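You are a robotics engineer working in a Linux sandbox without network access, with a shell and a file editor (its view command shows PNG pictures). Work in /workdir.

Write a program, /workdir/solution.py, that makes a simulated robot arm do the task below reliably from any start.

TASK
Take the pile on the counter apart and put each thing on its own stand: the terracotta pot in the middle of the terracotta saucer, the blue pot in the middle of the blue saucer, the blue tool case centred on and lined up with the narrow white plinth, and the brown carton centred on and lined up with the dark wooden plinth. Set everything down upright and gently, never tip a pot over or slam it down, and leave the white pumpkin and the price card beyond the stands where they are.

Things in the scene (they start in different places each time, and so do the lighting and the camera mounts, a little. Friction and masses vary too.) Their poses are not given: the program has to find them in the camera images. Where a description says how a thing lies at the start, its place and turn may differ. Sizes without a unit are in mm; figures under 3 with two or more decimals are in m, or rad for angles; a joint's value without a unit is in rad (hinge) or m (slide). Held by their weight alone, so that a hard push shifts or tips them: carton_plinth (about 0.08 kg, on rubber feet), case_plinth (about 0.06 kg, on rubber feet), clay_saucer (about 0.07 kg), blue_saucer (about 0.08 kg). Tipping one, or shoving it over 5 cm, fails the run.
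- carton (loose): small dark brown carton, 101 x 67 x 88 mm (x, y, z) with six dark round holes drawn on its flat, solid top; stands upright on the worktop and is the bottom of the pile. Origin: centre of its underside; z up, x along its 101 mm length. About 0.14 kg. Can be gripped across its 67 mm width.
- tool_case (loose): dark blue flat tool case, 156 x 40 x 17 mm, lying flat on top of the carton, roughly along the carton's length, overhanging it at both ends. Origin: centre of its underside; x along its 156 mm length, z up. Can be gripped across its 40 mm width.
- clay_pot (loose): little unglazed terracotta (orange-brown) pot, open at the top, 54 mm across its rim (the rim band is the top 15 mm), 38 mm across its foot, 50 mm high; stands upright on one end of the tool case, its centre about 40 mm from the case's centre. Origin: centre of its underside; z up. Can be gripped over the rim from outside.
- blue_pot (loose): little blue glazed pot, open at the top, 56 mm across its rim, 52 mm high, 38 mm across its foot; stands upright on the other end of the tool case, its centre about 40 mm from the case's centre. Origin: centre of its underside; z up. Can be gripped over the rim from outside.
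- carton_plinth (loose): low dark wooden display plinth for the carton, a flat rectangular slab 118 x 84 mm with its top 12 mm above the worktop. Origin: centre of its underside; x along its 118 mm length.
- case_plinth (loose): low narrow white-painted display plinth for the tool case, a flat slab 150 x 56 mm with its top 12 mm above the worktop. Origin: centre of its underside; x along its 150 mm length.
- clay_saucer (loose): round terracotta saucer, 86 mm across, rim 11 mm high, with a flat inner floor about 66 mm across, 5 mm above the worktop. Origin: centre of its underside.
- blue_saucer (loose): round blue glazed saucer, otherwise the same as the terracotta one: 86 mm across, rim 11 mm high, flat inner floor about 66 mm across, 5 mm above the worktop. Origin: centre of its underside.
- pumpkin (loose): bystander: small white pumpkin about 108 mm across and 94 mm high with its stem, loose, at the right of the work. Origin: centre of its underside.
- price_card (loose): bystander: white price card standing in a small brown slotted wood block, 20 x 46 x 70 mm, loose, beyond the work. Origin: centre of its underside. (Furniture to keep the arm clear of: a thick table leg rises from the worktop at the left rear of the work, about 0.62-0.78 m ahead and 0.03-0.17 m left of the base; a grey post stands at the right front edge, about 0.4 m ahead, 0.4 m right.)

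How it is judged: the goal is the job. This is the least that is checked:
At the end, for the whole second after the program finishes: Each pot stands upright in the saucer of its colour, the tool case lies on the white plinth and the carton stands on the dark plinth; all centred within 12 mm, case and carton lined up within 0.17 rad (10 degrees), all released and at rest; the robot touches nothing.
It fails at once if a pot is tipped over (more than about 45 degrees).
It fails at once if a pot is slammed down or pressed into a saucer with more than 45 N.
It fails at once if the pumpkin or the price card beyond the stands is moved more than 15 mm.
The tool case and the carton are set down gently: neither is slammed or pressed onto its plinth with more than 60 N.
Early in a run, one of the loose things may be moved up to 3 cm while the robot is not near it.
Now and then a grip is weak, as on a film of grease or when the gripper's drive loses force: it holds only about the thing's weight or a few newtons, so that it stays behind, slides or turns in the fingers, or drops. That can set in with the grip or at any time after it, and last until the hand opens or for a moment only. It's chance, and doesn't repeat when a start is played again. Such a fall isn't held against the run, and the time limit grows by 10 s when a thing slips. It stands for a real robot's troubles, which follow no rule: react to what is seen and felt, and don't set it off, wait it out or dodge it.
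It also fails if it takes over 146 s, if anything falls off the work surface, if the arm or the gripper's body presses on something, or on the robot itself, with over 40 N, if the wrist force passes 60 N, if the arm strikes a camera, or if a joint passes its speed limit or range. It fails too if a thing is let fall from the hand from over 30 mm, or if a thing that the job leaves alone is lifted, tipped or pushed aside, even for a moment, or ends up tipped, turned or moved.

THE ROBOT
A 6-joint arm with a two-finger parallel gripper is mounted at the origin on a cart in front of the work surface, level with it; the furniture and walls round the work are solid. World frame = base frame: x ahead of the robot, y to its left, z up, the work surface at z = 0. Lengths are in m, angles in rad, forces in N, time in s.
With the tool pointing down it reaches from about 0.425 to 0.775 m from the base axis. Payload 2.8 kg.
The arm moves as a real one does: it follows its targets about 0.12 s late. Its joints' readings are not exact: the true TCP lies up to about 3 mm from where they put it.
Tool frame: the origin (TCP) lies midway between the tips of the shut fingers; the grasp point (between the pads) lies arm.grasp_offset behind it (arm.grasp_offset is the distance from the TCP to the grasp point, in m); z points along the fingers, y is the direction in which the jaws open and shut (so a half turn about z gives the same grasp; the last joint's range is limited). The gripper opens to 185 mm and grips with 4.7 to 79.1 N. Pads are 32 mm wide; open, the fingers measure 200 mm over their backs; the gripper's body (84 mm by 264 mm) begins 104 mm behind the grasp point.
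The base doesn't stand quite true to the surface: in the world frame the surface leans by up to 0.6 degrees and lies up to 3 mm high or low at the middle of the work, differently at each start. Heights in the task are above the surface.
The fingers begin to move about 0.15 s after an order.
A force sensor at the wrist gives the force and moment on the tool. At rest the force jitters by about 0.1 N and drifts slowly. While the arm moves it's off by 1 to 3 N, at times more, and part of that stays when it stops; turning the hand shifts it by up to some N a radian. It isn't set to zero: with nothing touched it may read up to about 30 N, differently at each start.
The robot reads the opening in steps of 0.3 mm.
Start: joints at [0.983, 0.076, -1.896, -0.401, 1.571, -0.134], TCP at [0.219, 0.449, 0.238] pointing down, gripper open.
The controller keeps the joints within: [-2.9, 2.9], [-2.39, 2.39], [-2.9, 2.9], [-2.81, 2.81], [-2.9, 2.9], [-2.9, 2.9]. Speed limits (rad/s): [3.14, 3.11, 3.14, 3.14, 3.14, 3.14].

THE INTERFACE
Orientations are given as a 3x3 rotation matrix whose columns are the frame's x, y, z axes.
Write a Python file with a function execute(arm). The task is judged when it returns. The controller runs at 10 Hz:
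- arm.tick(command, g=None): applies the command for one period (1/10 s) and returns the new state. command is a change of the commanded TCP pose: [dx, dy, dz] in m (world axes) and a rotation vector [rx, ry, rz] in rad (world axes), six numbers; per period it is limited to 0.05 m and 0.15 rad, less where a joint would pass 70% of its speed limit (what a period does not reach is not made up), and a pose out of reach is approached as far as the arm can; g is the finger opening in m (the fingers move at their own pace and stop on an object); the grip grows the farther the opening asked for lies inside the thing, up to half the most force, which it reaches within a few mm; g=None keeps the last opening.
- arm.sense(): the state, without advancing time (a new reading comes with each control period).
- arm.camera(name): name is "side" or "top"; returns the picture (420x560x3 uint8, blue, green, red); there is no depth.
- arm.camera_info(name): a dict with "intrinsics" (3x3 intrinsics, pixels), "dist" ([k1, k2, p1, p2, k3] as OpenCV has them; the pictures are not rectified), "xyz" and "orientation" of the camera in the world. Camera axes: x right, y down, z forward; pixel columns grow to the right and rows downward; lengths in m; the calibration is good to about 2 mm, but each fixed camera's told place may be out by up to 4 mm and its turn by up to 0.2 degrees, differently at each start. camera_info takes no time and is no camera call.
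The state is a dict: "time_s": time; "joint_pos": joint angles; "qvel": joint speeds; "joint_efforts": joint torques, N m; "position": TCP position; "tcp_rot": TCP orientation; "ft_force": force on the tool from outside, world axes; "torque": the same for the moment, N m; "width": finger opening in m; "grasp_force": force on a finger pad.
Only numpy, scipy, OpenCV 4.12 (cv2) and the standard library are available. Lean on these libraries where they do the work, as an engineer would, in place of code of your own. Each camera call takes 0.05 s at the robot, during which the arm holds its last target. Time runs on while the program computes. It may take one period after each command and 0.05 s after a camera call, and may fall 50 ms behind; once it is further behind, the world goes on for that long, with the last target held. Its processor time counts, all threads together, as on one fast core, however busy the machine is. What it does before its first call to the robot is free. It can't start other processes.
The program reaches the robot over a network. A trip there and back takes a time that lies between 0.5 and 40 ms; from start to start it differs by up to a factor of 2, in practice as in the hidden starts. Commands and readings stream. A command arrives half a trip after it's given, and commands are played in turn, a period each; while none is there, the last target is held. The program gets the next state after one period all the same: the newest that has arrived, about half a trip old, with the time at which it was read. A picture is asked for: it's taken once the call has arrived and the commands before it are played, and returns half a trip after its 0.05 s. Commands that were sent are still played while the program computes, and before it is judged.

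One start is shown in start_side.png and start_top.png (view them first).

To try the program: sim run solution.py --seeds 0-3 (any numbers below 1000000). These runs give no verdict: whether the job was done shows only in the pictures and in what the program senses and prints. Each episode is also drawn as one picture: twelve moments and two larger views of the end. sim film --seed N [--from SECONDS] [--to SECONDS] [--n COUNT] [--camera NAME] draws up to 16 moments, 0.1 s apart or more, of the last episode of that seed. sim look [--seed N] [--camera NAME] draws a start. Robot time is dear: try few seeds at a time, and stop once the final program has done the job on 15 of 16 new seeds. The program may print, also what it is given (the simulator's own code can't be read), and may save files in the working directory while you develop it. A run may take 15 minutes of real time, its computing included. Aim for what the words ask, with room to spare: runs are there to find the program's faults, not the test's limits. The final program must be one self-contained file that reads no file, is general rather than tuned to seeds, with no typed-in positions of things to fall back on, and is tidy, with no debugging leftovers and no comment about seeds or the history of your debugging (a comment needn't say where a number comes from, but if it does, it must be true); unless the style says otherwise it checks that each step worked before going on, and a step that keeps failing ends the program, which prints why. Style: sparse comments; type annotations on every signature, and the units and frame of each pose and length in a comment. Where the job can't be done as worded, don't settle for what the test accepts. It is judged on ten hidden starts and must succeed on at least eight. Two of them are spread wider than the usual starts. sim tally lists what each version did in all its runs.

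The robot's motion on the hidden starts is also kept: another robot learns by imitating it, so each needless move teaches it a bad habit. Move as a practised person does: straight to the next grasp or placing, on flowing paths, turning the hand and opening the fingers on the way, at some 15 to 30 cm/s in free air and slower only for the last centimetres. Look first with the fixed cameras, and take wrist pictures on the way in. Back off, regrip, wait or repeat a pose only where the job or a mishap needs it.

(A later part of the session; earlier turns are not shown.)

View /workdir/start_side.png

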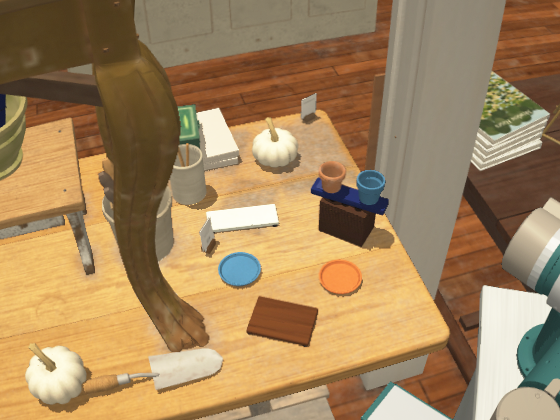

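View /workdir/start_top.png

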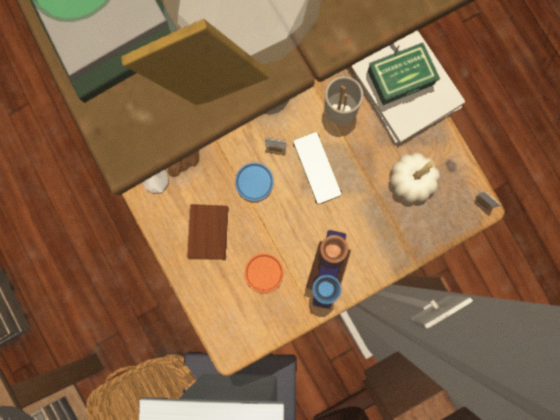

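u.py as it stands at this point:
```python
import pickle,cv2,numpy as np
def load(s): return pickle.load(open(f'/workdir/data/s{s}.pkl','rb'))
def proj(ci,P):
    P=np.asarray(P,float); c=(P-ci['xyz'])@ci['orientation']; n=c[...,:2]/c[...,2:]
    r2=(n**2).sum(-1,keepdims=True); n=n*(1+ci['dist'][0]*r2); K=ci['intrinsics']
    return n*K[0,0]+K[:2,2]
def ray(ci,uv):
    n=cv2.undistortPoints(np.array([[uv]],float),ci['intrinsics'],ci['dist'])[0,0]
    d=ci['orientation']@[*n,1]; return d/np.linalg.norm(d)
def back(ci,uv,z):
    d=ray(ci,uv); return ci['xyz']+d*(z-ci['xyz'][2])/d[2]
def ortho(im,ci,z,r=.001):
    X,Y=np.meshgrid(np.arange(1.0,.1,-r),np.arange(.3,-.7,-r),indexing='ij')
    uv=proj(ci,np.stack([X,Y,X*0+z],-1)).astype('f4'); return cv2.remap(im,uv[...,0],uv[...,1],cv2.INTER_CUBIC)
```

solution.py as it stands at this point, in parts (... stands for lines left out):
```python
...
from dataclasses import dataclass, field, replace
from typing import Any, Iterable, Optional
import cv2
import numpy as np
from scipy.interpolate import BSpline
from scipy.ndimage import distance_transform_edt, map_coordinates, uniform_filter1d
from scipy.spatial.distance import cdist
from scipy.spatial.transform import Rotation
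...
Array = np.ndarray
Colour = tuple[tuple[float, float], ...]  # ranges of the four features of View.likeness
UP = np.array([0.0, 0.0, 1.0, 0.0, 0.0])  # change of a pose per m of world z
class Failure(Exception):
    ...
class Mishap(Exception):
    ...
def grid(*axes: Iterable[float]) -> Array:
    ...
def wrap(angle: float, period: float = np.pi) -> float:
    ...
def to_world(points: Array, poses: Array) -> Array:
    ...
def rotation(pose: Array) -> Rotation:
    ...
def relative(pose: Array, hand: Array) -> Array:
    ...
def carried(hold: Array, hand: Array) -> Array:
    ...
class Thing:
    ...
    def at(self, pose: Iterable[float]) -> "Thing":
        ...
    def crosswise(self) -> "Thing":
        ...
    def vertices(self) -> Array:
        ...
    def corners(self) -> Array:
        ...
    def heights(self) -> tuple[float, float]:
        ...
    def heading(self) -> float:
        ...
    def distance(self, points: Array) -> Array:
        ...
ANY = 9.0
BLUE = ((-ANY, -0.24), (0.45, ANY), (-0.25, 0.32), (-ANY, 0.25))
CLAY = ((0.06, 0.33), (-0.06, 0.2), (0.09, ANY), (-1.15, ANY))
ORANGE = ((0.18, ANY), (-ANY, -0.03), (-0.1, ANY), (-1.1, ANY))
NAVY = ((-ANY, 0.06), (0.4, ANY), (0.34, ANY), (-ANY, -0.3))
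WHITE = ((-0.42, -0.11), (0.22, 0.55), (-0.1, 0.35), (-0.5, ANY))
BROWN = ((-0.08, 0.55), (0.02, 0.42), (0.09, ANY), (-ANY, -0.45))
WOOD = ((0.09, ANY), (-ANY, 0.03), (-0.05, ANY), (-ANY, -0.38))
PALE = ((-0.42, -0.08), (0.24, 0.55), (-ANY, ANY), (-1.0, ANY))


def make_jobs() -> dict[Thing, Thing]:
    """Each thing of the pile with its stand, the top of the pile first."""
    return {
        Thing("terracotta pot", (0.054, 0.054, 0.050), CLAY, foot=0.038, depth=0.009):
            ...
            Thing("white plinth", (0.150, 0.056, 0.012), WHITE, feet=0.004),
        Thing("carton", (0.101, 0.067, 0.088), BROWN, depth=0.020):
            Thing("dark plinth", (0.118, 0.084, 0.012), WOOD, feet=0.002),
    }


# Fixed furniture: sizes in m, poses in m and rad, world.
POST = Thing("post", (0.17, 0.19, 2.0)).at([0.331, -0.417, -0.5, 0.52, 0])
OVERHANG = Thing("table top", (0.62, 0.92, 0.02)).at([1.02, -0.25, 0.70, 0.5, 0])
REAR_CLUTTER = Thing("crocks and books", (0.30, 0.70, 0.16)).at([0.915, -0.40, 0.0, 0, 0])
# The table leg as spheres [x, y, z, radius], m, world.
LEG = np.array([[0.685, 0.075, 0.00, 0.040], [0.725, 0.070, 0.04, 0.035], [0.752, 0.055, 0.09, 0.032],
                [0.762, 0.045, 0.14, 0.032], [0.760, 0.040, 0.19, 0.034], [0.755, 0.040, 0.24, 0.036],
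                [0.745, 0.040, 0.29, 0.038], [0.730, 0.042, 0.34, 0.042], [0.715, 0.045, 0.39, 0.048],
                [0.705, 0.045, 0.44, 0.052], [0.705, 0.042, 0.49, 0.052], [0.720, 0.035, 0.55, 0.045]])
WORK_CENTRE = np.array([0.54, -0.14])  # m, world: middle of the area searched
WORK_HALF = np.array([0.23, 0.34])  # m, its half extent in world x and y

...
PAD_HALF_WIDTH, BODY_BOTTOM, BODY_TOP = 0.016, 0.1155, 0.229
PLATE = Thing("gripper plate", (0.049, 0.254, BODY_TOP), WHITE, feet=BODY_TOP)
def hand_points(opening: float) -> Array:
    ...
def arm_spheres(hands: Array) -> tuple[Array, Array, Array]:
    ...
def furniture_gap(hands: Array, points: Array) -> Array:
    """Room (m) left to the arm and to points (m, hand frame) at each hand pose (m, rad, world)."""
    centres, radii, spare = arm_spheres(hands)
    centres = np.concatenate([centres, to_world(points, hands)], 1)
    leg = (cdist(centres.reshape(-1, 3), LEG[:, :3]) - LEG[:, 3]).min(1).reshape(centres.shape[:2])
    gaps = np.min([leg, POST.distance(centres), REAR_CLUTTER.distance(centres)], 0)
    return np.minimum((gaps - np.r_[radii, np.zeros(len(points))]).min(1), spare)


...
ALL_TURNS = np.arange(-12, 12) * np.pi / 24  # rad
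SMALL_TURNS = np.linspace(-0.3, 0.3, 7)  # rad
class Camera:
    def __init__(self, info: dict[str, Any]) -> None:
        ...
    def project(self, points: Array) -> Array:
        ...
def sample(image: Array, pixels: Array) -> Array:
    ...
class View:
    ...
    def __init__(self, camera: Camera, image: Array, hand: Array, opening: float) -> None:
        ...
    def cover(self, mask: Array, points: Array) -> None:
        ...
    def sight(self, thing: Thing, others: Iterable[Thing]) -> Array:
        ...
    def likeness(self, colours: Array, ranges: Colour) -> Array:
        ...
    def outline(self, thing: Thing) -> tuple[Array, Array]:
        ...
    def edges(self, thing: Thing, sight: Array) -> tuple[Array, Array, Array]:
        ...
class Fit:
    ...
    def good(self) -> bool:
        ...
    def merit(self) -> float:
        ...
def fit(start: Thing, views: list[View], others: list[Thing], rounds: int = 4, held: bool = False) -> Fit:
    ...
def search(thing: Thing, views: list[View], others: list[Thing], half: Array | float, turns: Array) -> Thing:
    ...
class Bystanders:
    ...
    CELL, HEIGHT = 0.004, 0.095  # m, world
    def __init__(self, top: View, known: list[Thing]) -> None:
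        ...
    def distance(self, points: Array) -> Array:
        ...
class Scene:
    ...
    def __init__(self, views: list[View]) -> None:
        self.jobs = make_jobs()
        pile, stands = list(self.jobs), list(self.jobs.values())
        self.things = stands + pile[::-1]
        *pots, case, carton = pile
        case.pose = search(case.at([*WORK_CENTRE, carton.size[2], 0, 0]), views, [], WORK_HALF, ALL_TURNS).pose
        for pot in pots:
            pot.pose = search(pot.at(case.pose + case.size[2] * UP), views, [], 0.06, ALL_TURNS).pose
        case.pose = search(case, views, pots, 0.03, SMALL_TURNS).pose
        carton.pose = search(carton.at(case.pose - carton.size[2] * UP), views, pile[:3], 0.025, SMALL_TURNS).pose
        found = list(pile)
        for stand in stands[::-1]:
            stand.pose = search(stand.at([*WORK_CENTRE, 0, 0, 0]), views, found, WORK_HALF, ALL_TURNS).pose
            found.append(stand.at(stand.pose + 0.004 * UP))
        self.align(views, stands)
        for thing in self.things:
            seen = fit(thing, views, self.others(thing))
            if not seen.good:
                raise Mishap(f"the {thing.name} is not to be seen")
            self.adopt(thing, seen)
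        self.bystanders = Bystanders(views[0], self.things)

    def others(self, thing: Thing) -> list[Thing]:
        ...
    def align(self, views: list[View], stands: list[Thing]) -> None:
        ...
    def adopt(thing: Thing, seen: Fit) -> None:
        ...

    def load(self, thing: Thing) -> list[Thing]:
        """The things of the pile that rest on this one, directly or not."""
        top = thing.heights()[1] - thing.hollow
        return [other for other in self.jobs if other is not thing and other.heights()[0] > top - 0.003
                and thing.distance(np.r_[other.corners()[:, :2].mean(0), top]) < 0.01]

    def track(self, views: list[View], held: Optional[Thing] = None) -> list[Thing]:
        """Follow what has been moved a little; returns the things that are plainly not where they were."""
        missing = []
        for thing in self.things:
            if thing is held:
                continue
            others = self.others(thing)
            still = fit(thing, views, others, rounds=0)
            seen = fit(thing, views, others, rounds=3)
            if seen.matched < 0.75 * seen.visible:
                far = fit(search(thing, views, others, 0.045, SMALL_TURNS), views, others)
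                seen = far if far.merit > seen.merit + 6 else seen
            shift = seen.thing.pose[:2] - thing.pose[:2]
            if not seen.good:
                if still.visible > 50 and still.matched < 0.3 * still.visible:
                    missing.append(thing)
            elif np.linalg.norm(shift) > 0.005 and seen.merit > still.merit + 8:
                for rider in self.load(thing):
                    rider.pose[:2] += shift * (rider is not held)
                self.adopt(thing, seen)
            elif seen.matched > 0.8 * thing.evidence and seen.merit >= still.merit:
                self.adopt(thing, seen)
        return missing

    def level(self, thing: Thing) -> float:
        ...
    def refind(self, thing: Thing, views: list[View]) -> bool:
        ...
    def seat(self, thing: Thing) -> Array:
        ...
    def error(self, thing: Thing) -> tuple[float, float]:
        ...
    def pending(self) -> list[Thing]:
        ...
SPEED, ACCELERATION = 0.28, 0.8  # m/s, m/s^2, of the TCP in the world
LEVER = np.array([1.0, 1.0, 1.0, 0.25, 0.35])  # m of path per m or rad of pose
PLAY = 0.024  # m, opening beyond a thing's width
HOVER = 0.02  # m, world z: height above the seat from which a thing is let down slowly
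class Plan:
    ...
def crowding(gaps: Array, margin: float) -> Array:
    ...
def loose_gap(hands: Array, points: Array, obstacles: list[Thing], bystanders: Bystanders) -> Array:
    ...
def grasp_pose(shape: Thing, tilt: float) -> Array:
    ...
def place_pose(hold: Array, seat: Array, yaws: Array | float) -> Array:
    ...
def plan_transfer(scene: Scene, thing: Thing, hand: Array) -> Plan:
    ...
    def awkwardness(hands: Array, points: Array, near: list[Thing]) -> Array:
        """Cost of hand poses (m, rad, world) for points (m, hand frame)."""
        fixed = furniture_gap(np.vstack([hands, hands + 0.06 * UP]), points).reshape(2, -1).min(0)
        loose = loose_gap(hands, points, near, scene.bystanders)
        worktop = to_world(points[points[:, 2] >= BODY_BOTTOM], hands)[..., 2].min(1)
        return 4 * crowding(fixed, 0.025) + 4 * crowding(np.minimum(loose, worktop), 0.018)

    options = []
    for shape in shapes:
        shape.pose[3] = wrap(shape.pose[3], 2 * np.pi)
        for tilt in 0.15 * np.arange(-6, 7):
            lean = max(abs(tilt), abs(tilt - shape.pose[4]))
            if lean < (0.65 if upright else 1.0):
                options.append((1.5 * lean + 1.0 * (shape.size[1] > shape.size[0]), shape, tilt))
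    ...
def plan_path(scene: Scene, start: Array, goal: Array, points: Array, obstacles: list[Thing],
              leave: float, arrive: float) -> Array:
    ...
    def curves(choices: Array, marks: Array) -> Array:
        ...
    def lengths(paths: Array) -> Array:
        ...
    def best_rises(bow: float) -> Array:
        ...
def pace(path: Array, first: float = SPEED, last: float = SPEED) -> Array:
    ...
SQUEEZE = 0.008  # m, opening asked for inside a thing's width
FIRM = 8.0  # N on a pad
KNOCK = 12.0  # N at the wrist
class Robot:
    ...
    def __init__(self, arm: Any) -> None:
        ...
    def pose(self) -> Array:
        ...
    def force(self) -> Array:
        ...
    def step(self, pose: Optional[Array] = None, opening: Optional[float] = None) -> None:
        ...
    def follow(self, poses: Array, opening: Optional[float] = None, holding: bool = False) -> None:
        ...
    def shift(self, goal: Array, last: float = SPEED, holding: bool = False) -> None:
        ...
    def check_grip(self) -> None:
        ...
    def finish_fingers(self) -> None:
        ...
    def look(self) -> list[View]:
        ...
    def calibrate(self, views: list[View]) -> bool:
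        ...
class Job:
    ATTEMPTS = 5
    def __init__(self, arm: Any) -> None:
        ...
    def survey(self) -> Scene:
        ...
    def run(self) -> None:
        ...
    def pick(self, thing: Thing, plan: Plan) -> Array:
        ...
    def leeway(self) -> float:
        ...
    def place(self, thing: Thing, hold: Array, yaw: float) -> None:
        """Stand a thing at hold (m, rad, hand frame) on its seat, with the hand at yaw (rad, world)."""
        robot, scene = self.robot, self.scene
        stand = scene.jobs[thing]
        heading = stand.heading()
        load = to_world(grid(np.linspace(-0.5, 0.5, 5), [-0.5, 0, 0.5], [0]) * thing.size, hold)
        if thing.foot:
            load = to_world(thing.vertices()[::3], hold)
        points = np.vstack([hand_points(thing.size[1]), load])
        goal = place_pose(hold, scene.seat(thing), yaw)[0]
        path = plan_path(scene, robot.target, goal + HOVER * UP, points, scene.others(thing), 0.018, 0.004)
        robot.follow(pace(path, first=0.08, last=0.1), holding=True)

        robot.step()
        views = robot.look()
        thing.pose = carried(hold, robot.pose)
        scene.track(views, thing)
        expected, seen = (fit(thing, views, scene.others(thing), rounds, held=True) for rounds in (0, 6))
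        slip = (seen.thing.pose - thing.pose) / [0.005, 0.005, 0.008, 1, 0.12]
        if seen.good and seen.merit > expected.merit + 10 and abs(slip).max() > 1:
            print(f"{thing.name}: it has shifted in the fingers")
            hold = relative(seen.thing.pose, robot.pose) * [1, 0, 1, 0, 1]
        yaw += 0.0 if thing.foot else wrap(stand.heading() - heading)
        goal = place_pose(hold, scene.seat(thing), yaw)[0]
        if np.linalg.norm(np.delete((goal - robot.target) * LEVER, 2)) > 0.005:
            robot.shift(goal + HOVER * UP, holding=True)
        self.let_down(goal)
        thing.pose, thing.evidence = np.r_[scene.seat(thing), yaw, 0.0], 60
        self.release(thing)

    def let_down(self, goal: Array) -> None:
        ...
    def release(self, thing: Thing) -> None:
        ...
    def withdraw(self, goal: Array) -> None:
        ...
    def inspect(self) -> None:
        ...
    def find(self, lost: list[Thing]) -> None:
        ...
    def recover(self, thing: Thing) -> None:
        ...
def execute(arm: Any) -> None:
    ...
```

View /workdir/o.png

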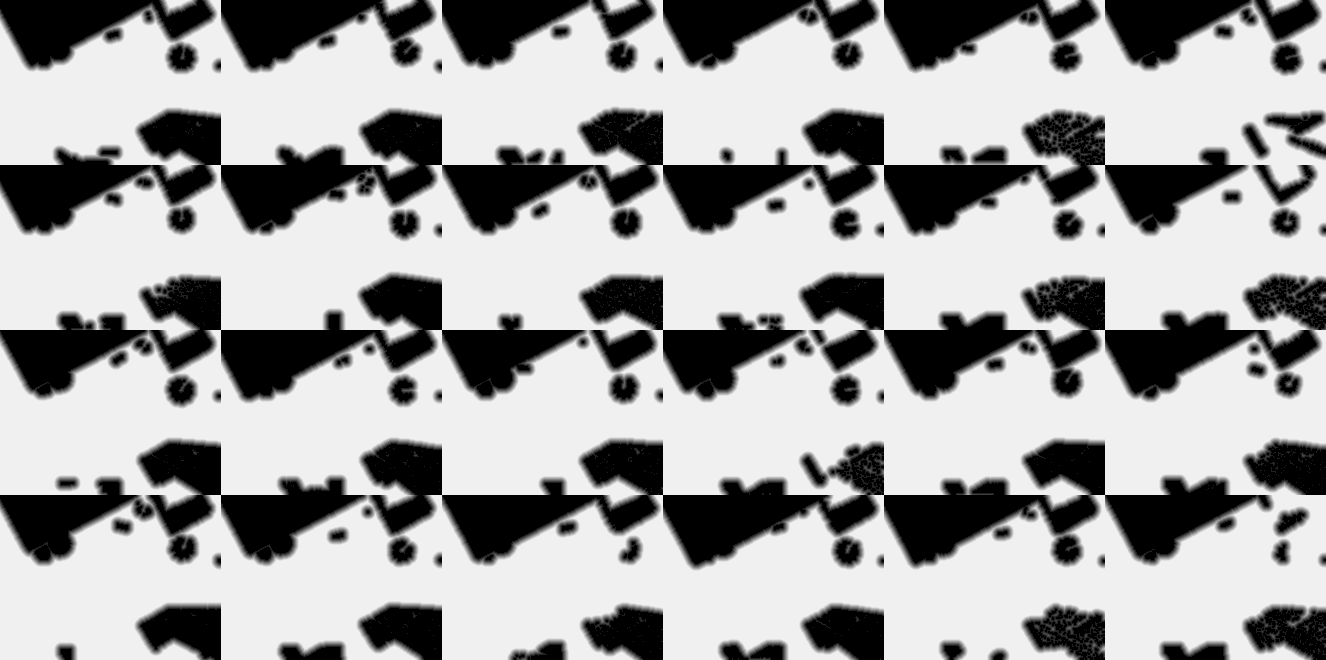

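```bash
cd /workdir; python3 - <<'E'
from solution import *
import re
c=np.array([0.352,0.699,1.05]); rows=[]
for s in LEG:
    d=s[:3]-c; k=(0.097-0.27*(c[0]-.65)-c[1])/(d[1]+.27*d[0]); rows.append('[%.3f, %.3f, %.2f, %.3f]'%(*(c+k*d),s[3]*k))
txt="LEG = np.array(["+",\n                ".join(", ".join(rows[i:i+3]) for i in range(0,12,3))+"])\n"; print(txt)
s=open('p1.py').read()
s=re.sub(r"LEG = np.array.*?\]\]\)\n",txt,s,flags=re.S)
s=s.replace('''POST = Thing("post", (0.17, 0.19, 2.0)).at([0.331, -0.417, -0.5, 0.52, 0])\n''','''FURNITURE = (Thing("post", (0.145, 0.19, 2.0)).at([0.318, -0.423, -0.5, 0.52, 0]),
             Thing("trim of the post", (0.04, 0.15, 2.0)).at([0.393, -0.394, -0.5, 0.52, 0]),
             Thing("crocks and books", (0.30, 0.70, 0.16)).at([0.915, -0.40, 0.0, 0, 0]))\n''')
s=re.sub(r"REAR_CLUTTER = .*\n","",s)
s=s.replace("[leg, POST.distance(centres), REAR_CLUTTER.distance(centres)]","[leg] + [piece.distance(centres) for piece in FURNITURE]")
s=s.replace("PALE = ((-0.42, -0.08), (0.24, 0.55)","PALE = ((-0.42, -0.07), (0.2, 0.55)")
open('p1.py','w').write(s)
s=open('p2.py').read()
s=s.replace("held: Optional[Thing] = None) -> list[Thing]:","held: Optional[Thing] = None, only: Optional[Thing] = None) -> list[Thing]:").replace("""        for thing in self.things:
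            if thing is held:""","""        for thing in [only] if only else self.things:
            if thing is held:""")
open('p2.py','w').write(s)
s=open('p3.py').read()
s=s.replace("scene.track(views, thing)\n        exp","scene.track(views, thing, stand)\n        exp").replace("1.0 * (shape.size[1]","2.0 * (shape.size[1]")
open('p3.py','w').write(s)
E
cat > devtail.py <<'E'

import pickle, time, traceback
np.set_printoptions(precision=3,suppress=True,linewidth=200)
_exec=execute
class W:
    def __init__(s,a): s.a=a; s.log=[]; s.pics=[]; s.t=0
    def tick(s,c,g=None):
        r=s.a.tick(c,g); s.log.append((r,c,g)); s.t=r['time_s']; return r
    def sense(s): return s.a.sense()
    def camera_info(s,n): return s.a.camera_info(n)
    def camera(s,n):
        im=s.a.camera(n); s.pics.append((n,im,s.a.sense())); return im
def execute(arm):
    w=W(arm); ev=[]
    P=lambda *a: ev.append('%.1f '%w.t+' '.join(map(str,a)))
    def hook(cls,name,pre=None,post=None):
        f=getattr(cls,name)
        def g(self,*a,**k):
            x=pre(self,*a) if pre else None
            r=f(self,*a,**k)
            if post: post(self,x,r,*a)
            return r
        setattr(cls,name,g)
    def tr(sc,x,r,*a):
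        ch=[(t.name,((t.pose-p)*1000).round(0)[[0,1,3]].tolist(),t.evidence) for t,p in zip(sc.things,x) if abs(t.pose-p)[:2].max()>.0025]
        if ch or r: P('track',ch,'MISSING' if r else '',*[t.name for t in r])
    hook(Scene,'track',lambda sc,*a:[t.pose.copy() for t in sc.things],tr)
    hook(Robot,'calibrate',None,lambda r,x,ok,*a:P('calib',ok,(r.bias*1000).round(1)[:3]))
    hook(Job,'pick',lambda j,t,p:P('pick',t.name,'cost %.1f'%p.cost,p.pick,'w',p.shape.size[1]),lambda j,x,r,*a:P('  grip w %.1f F %.1f'%(j.robot.state['width']*1000,j.robot.state['grasp_force']),r))
    hook(Job,'let_down',lambda j,*a:(len(w.log),j.robot.force[2]),lambda j,x,r,g,*a:P('  down',g,'dz %.1f Fmax %.1f'%((j.robot.pose[2]-g[2])*1000,max(l[0]['ft_force'][2] for l in w.log[x[0]:])-x[1])))
    hook(Job,'recover',lambda j,*a:P('RECOVER'))
    hook(Scene,'refind',None,lambda sc,x,r,t,*a:P('refind',t.name,r,t.pose,t.evidence))
    try: _exec(w)
    except Exception: print(traceback.format_exc())
    print('\n'.join(ev))
    f='/workdir/data/r%d.pkl'%time.time_ns(); print(f)
    pickle.dump((w.log,w.pics,{n:arm.camera_info(n) for n in('top','side')}),open(f,'wb'))
E
cat > go.sh <<'E'
cd /workdir; cat p1.py p2.py p3.py > solution.py; cat solution.py devtail.py $2 > dev.py
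sim run dev.py --seeds $1 > last.log; cat last.log >> all.log
python3 - <<'P'
import re,os
t=open('last.log').read()
for b in re.split(r'\n(?=seed \d+:)',t):
    m=re.search(r'seed (\d+):.*?(/workdir/data/r\d+.pkl)',b,re.S)
    if m: os.rename(m[2],f'data/run{m[1]}.pkl')
P
grep -v data/r last.log
E
time bash go.sh 3-4
```

```text
LEG = np.array([[0.677, 0.090, 0.02, 0.039], [0.720, 0.078, 0.05, 0.035], [0.741, 0.072, 0.12, 0.031],
                [0.746, 0.071, 0.18, 0.031], [0.740, 0.073, 0.23, 0.032], [0.734, 0.074, 0.28, 0.034],
                [0.723, 0.077, 0.33, 0.036], [0.707, 0.082, 0.38, 0.039], [0.693, 0.086, 0.43, 0.045],
                [0.682, 0.088, 0.48, 0.049], [0.680, 0.089, 0.53, 0.048], [0.692, 0.086, 0.59, 0.042]])

seed 3: ran (27.22 s, 0.72 s of it while the program computed)
  peaks (forces smoothed over 0.04 s; joint_speed as a share of its limit): {'wrist_N': 12.4, 'joint_speed': 0.39}
  printed:
    terracotta pot: on its stand, 2.1 mm and 0.00 rad off
    blue pot: on its stand, 0.0 mm and 0.00 rad off
    tool case: on its stand, 1.3 mm and 0.02 rad off
    carton: on its stand, 3.0 mm and 0.01 rad off
    0.0 pick terracotta pot cost 0.1 [ 0.476 -0.22   0.132  0.2    0.   ] w 0.054
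    3.6 calib True [ 1.2 -2.2  3.5]
    4.7 track [('dark plinth', [-20.0, 1.0, -1.0], 195)] 
    5.1   grip w 52.0 F 39.5 [-0.001  0.    -0.028  0.     0.003]
    7.8   down [ 0.672 -0.128  0.033  0.2   -0.003] dz 2.9 Fmax 11.3
    8.3 pick blue pot cost 0.1 [ 0.397 -0.227  0.134  0.6    0.   ] w 0.056
    10.8   grip w 54.4 F 39.5 [-0.001  0.    -0.031  0.     0.004]
    13.4   down [ 0.539 -0.114  0.036  0.6   -0.004] dz 2.6 Fmax 14.2
    13.9 pick tool case cost 0.3 [ 0.437 -0.223  0.094  0.13   0.15 ] w 0.04
    15.7 track [] MISSING blue pot
    16.1   grip w 39.3 F 39.6 [ 0.001 -0.    -0.008 -0.    -0.147]
    18.9   down [ 0.656 -0.274  0.02   0.108  0.147] dz 1.6 Fmax 11.6
    19.4 pick carton cost 0.3 [ 0.437 -0.223  0.054  0.103  0.15 ] w 0.067
    21.2 track [] MISSING blue pot
    21.5   grip w 65.7 F 39.5 [ 0.009 -0.    -0.055 -0.    -0.145]
    24.4   down [ 0.501  0.028  0.068 -0.106  0.145] dz 4.5 Fmax 13.8
    25.6 track [('carton', [3.0, -1.0, -5.0], 102)] 
seed 4: ran (26.32 s, 0.72 s of it while the program computed)
  peaks (forces smoothed over 0.04 s; joint_speed as a share of its limit): {'wrist_N': 23.68, 'joint_speed': 0.32}
  printed:
    terracotta pot: on its stand, 1.6 mm and 0.00 rad off
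    blue pot: on its stand, 0.3 mm and 0.00 rad off
    tool case: on its stand, 1.5 mm and 0.01 rad off
    carton: on its stand, 2.5 mm and 0.00 rad off
    0.0 pick blue pot cost 0.1 [ 0.573 -0.127  0.134  0.     0.   ] w 0.056
    3.5 calib True [-0.5  0.3 -0.5]
    4.5 track [('dark plinth', [-9.0, 16.0, -1.0], 122)] 
    4.9   grip w 55.7 F 39.5 [-0.001 -0.    -0.031 -0.     0.004]
    7.6   down [ 0.677 -0.137  0.036  0.    -0.004] dz 0.1 Fmax 10.8
    8.1 pick terracotta pot cost 0.2 [ 0.492 -0.138  0.132  0.     0.15 ] w 0.054
    9.9 track [] MISSING blue pot
    10.3   grip w 52.0 F 39.5 [ 0.005 -0.    -0.028  0.    -0.146]
    12.9   down [ 0.423 -0.01   0.034  0.     0.146] dz 0.9 Fmax 23.9
    13.1 track [] MISSING blue pot
    13.4 pick tool case cost 0.2 [ 0.533 -0.133  0.094  0.115 -0.15 ] w 0.04
    15.2 track [] MISSING blue pot
    15.6   grip w 39.3 F 39.6 [-0.003 -0.    -0.008 -0.     0.154]
    18.2   down [ 0.524 -0.282  0.02   0.088 -0.154] dz -0.1 Fmax 14.5
    18.4 track [] MISSING blue pot
    18.7 pick carton cost 0.0 [ 0.535 -0.134  0.054  0.128  0.   ] w 0.067
    20.4 track [] MISSING blue pot
    20.8   grip w 65.7 F 39.5 [-0.001 -0.    -0.056 -0.     0.004]
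    23.4   down [ 0.558 -0.005  0.068 -0.093 -0.004] dz -1.1 Fmax 17.8
    23.6 track [] MISSING blue pot
    24.8 track [('carton', [3.0, -0.0, -0.0], 107)] 
seed 3 drawn, picture: /workdir/pics/film_29_3.png
seed 4 drawn, picture: /workdir/pics/film_29_4.png
2 run

real	1m25.658s
user	0m0.085s
sys	0m0.038s
```

View /workdir/pics/film_29_3.png

```bash
cd /workdir; cat > show.py <<'E'
from u import *
import sys
np.set_printoptions(precision=4,suppress=True,linewidth=200)
log,pics,ci=pickle.load(open(f'data/run{sys.argv[1]}.pkl','rb')); a,b=map(float,sys.argv[2:4])
if len(sys.argv)>4:
  for s,c,g in log:
    if float(sys.argv[4])<=s['time_s']<=float(sys.argv[5]): print('%.2f'%s['time_s'],s['position'],(c[:3]*1000).round(1),g and round(g,3),'%.1f %.1f'%(s['width']*1000,s['grasp_force']),s['ft_force'].round(1))
T=[]
for n,im,s in pics:
    if a<=s['time_s']<=b:
        t=cv2.resize(im[110:350,130:450] if n=='top' else im[130:370,130:450],None,fx=1.5,fy=1.5,interpolation=cv2.INTER_CUBIC); cv2.putText(t,'%.1f'%s['time_s'],(5,20),0,.7,(0,255,255),2); T.append(t)
T+=[T[0]*0]*(-len(T)%4)
cv2.imwrite('o.png',np.vstack([np.hstack(T[i:i+4]) for i in range(0,len(T),4)]))
E
python3 show.py 4 0 14 9 14.5
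```

View /workdir/o.png

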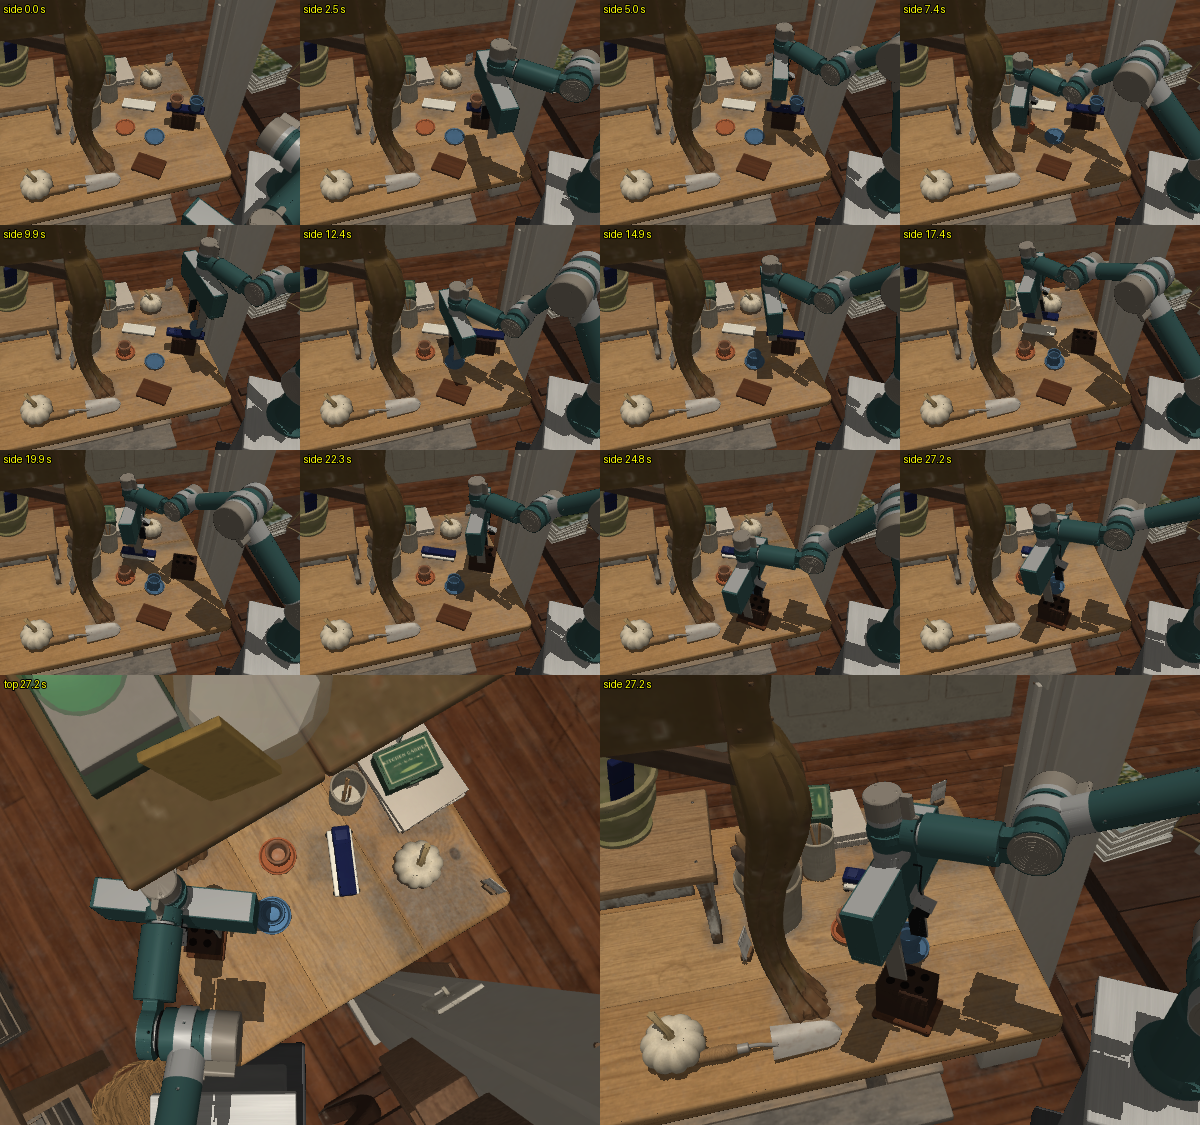

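```text
9.09 [ 0.5699 -0.1338  0.1594] [-23.3  -0.1  11.9] 0.078 78.0 0.0 [-6.4  0.1 -1.1]
9.19 [ 0.5467 -0.1341  0.1713] [-24.   -0.1  10.1] 0.078 78.0 0.0 [-7.   0.5 -1.6]
9.29 [ 0.5242 -0.1347  0.1818] [-19.4  -0.1  -6.7] 0.078 78.0 0.0 [-6.4  0.5  0. ]
9.39 [ 0.5051 -0.1349  0.1817] [  0.    0.  -19.8] 0.078 78.0 0.0 [-8.6  0.7 -0.2]
9.49 [ 0.4966 -0.1344  0.1685] [ -0.    0.  -12.4] 0.078 78.0 0.0 [-7.2  0.6 -1.7]
9.59 [ 0.4941 -0.134   0.1538] [ 0.  -0.  -7.8] 0.078 78.0 0.0 [-7.2  0.3 -2.1]
9.69 [ 0.4935 -0.1338  0.1434] [ 0.   0.  -5.3] 0.078 78.0 0.0 [-6.6  0.3 -2.3]
9.79 [ 0.4936 -0.1348  0.1372] [0. 0. 0.] 0.046 78.0 0.0 [-6.2 -0.  -2.2]
9.89 [ 0.4934 -0.1358  0.1345] [0. 0. 0.] None 75.9 0.0 [-6.9  0.1 -2. ]
10.18 [ 0.4939 -0.1376  0.1344] [0. 0. 0.] None 52.0 39.5 [-7.3  1.8  2.4]
10.28 [ 0.494  -0.1377  0.1344] [0. 0. 0.] None 52.0 39.5 [-7.9  2.3  4.9]
10.38 [ 0.494  -0.1377  0.1344] [ 0.  -0.   5.1] None 52.0 39.5 [-7.9  2.4  5.1]
10.48 [ 0.4924 -0.1375  0.1345] [0.  0.  7.8] None 52.0 39.6 [-6.   0.2 -1.9]
10.58 [ 0.4897 -0.1366  0.1385] [ 0.   0.  12.4] None 52.0 39.6 [-6.9  0.4 -4.8]
10.68 [ 0.4903 -0.1369  0.1503] [-2.   3.7 18.4] None 52.0 39.5 [-6.6 -0.  -3. ]
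10.78 [ 0.4895 -0.1356  0.1659] [-12.3  22.5  -2.7] None 52.3 39.5 [-5.4 -2.6 -1.5]
10.88 [ 0.4846 -0.1234  0.1745] [-12.2  22.2  -9.8] None 52.0 39.5 [-6.5 -1.2 -0.2]
10.98 [ 0.4721 -0.1015  0.1681] [-12.1  22.2  -9.9] None 52.0 39.6 [-5.9  0.8 -2.1]
11.08 [ 0.4589 -0.0788  0.1575] [-12.1  22.2  -9.9] None 52.0 39.6 [-6.7  0.8 -2. ]
11.18 [ 0.447  -0.0565  0.1474] [-11.3  20.7 -13.1] None 52.0 39.5 [-6.9 -0.4 -2.6]
11.28 [ 0.4368 -0.0359  0.1355] [ -6.9  12.6 -22.6] None 52.0 39.6 [-6.7  1.1 -2.3]
11.38 [ 0.43   -0.0212  0.119 ] [ -0.9   1.7 -23.1] None 52.0 39.6 [-8.5  2.9 -1.6]
11.48 [ 0.4258 -0.015   0.0968] [  0.    0.  -15.7] None 52.0 39.5 [-6.1  1.6 -4.3]
11.58 [ 0.4235 -0.0136  0.0775] [  0.   0. -10.] None 52.0 39.6 [-6.8  0.5 -4.4]
11.68 [ 0.423  -0.0135  0.0649] [ 0.  -0.  -5.2] None 52.0 39.6 [-6.4  0.3 -3.6]
11.78 [ 0.4229 -0.0134  0.0579] [0. 0. 0.] None 52.0 39.5 [-6.5  0.1 -3.5]
12.02 [ 0.4243 -0.0115  0.0562] [ 0.  0. -4.] None 52.0 39.6 [-6.5  0.3 -1.9]
12.12 [ 0.4246 -0.0109  0.0538] [ 0.  0. -4.] None 52.0 39.6 [-6.3  0.4 -2.3]
12.22 [ 0.4237 -0.0104  0.049 ] [ 0.  0. -4.] None 52.0 39.5 [-6.7  0.6 -2.7]
12.32 [ 0.4232 -0.0101  0.0444] [ 0.   0.  -2.8] None 52.0 39.5 [-6.8  0.6 -2.4]
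12.42 [ 0.423 -0.01   0.041] [ 0.   0.  -1.8] None 52.0 39.6 [-6.8  0.4 -2.9]
12.52 [ 0.4231 -0.01    0.039 ] [ 0.   0.  -1.3] None 52.0 39.6 [-6.5  0.4 -2.8]
12.62 [ 0.4233 -0.01    0.0376] [ 0.   0.  -1.3] None 52.0 39.5 [-6.5  0.6 -2.4]
12.72 [ 0.4234 -0.01    0.0365] [ 0.   0.  -1.3] None 52.0 39.5 [-6.8  0.5 -2.4]
12.82 [ 0.4237 -0.01    0.0353] [ 0.   0.  -1.3] None 52.0 39.5 [-7.8  1.5  7.5]
12.92 [ 0.4249 -0.0101  0.0353] [0.  0.  1.5] None 52.0 39.5 [-14.5   2.1  21.4]
13.02 [ 0.4249 -0.0101  0.0353] [0. 0. 0.] 0.078 52.0 39.5 [-14.5   2.4  20.6]
13.12 [ 0.4246 -0.0101  0.0351] [0. 0. 0.] None 54.4 0.0 [-8.9  0.5 -4.4]
13.40 [ 0.4237 -0.0099  0.0346] [0. 0. 0.] None 78.0 0.0 [-6.6  0.4 -1.7]
13.50 [ 0.4227 -0.0098  0.0342] [-0.   0.   5.1] None 78.0 0.0 [-6.6  0.3 -2.3]
13.60 [ 0.4192 -0.0092  0.0357] [ 0. -0. 12.] None 78.0 0.0 [-7.1  0.6 -3.4]
13.70 [ 0.4176 -0.0089  0.0444] [ 0.   0.  19.1] 0.064 78.0 0.0 [-7.   0.8 -3.3]
13.80 [ 0.4183 -0.0091  0.0609] [ 3.  -3.3 23.8] 0.064 75.9 0.0 [-6.7 -0.1 -3. ]
13.90 [ 0.423  -0.0108  0.083 ] [ 12.6 -14.   13.4] 0.064 66.0 0.0 [-7.2  2.4 -1.7]
14.00 [ 0.4345 -0.0203  0.1019] [ 14.  -15.6   8.4] 0.064 64.3 0.0 [-6.9  1.8  0.1]
14.10 [ 0.4452 -0.0339  0.1113] [ 14.2 -15.8   7.4] 0.064 64.0 0.0 [-6.9  1.6 -3. ]
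14.20 [ 0.4588 -0.0492  0.1199] [ 14.2 -15.8   7.4] 0.064 64.0 0.0 [-6.8 -0.1 -1.4]
14.30 [ 0.4728 -0.0647  0.1273] [ 14.2 -15.8   7.4] 0.064 64.0 0.0 [-7.3  0.6 -2.6]
14.40 [ 0.487  -0.0803  0.1344] [ 14.2 -15.8   7.3] 0.064 64.0 0.0 [-5.9 -0.5 -2. ]
14.50 [ 0.5015 -0.0959  0.1416] [ 14.5 -16.1   4.7] 0.064 64.0 0.0 [-6.9 -0.5 -0.6]
```

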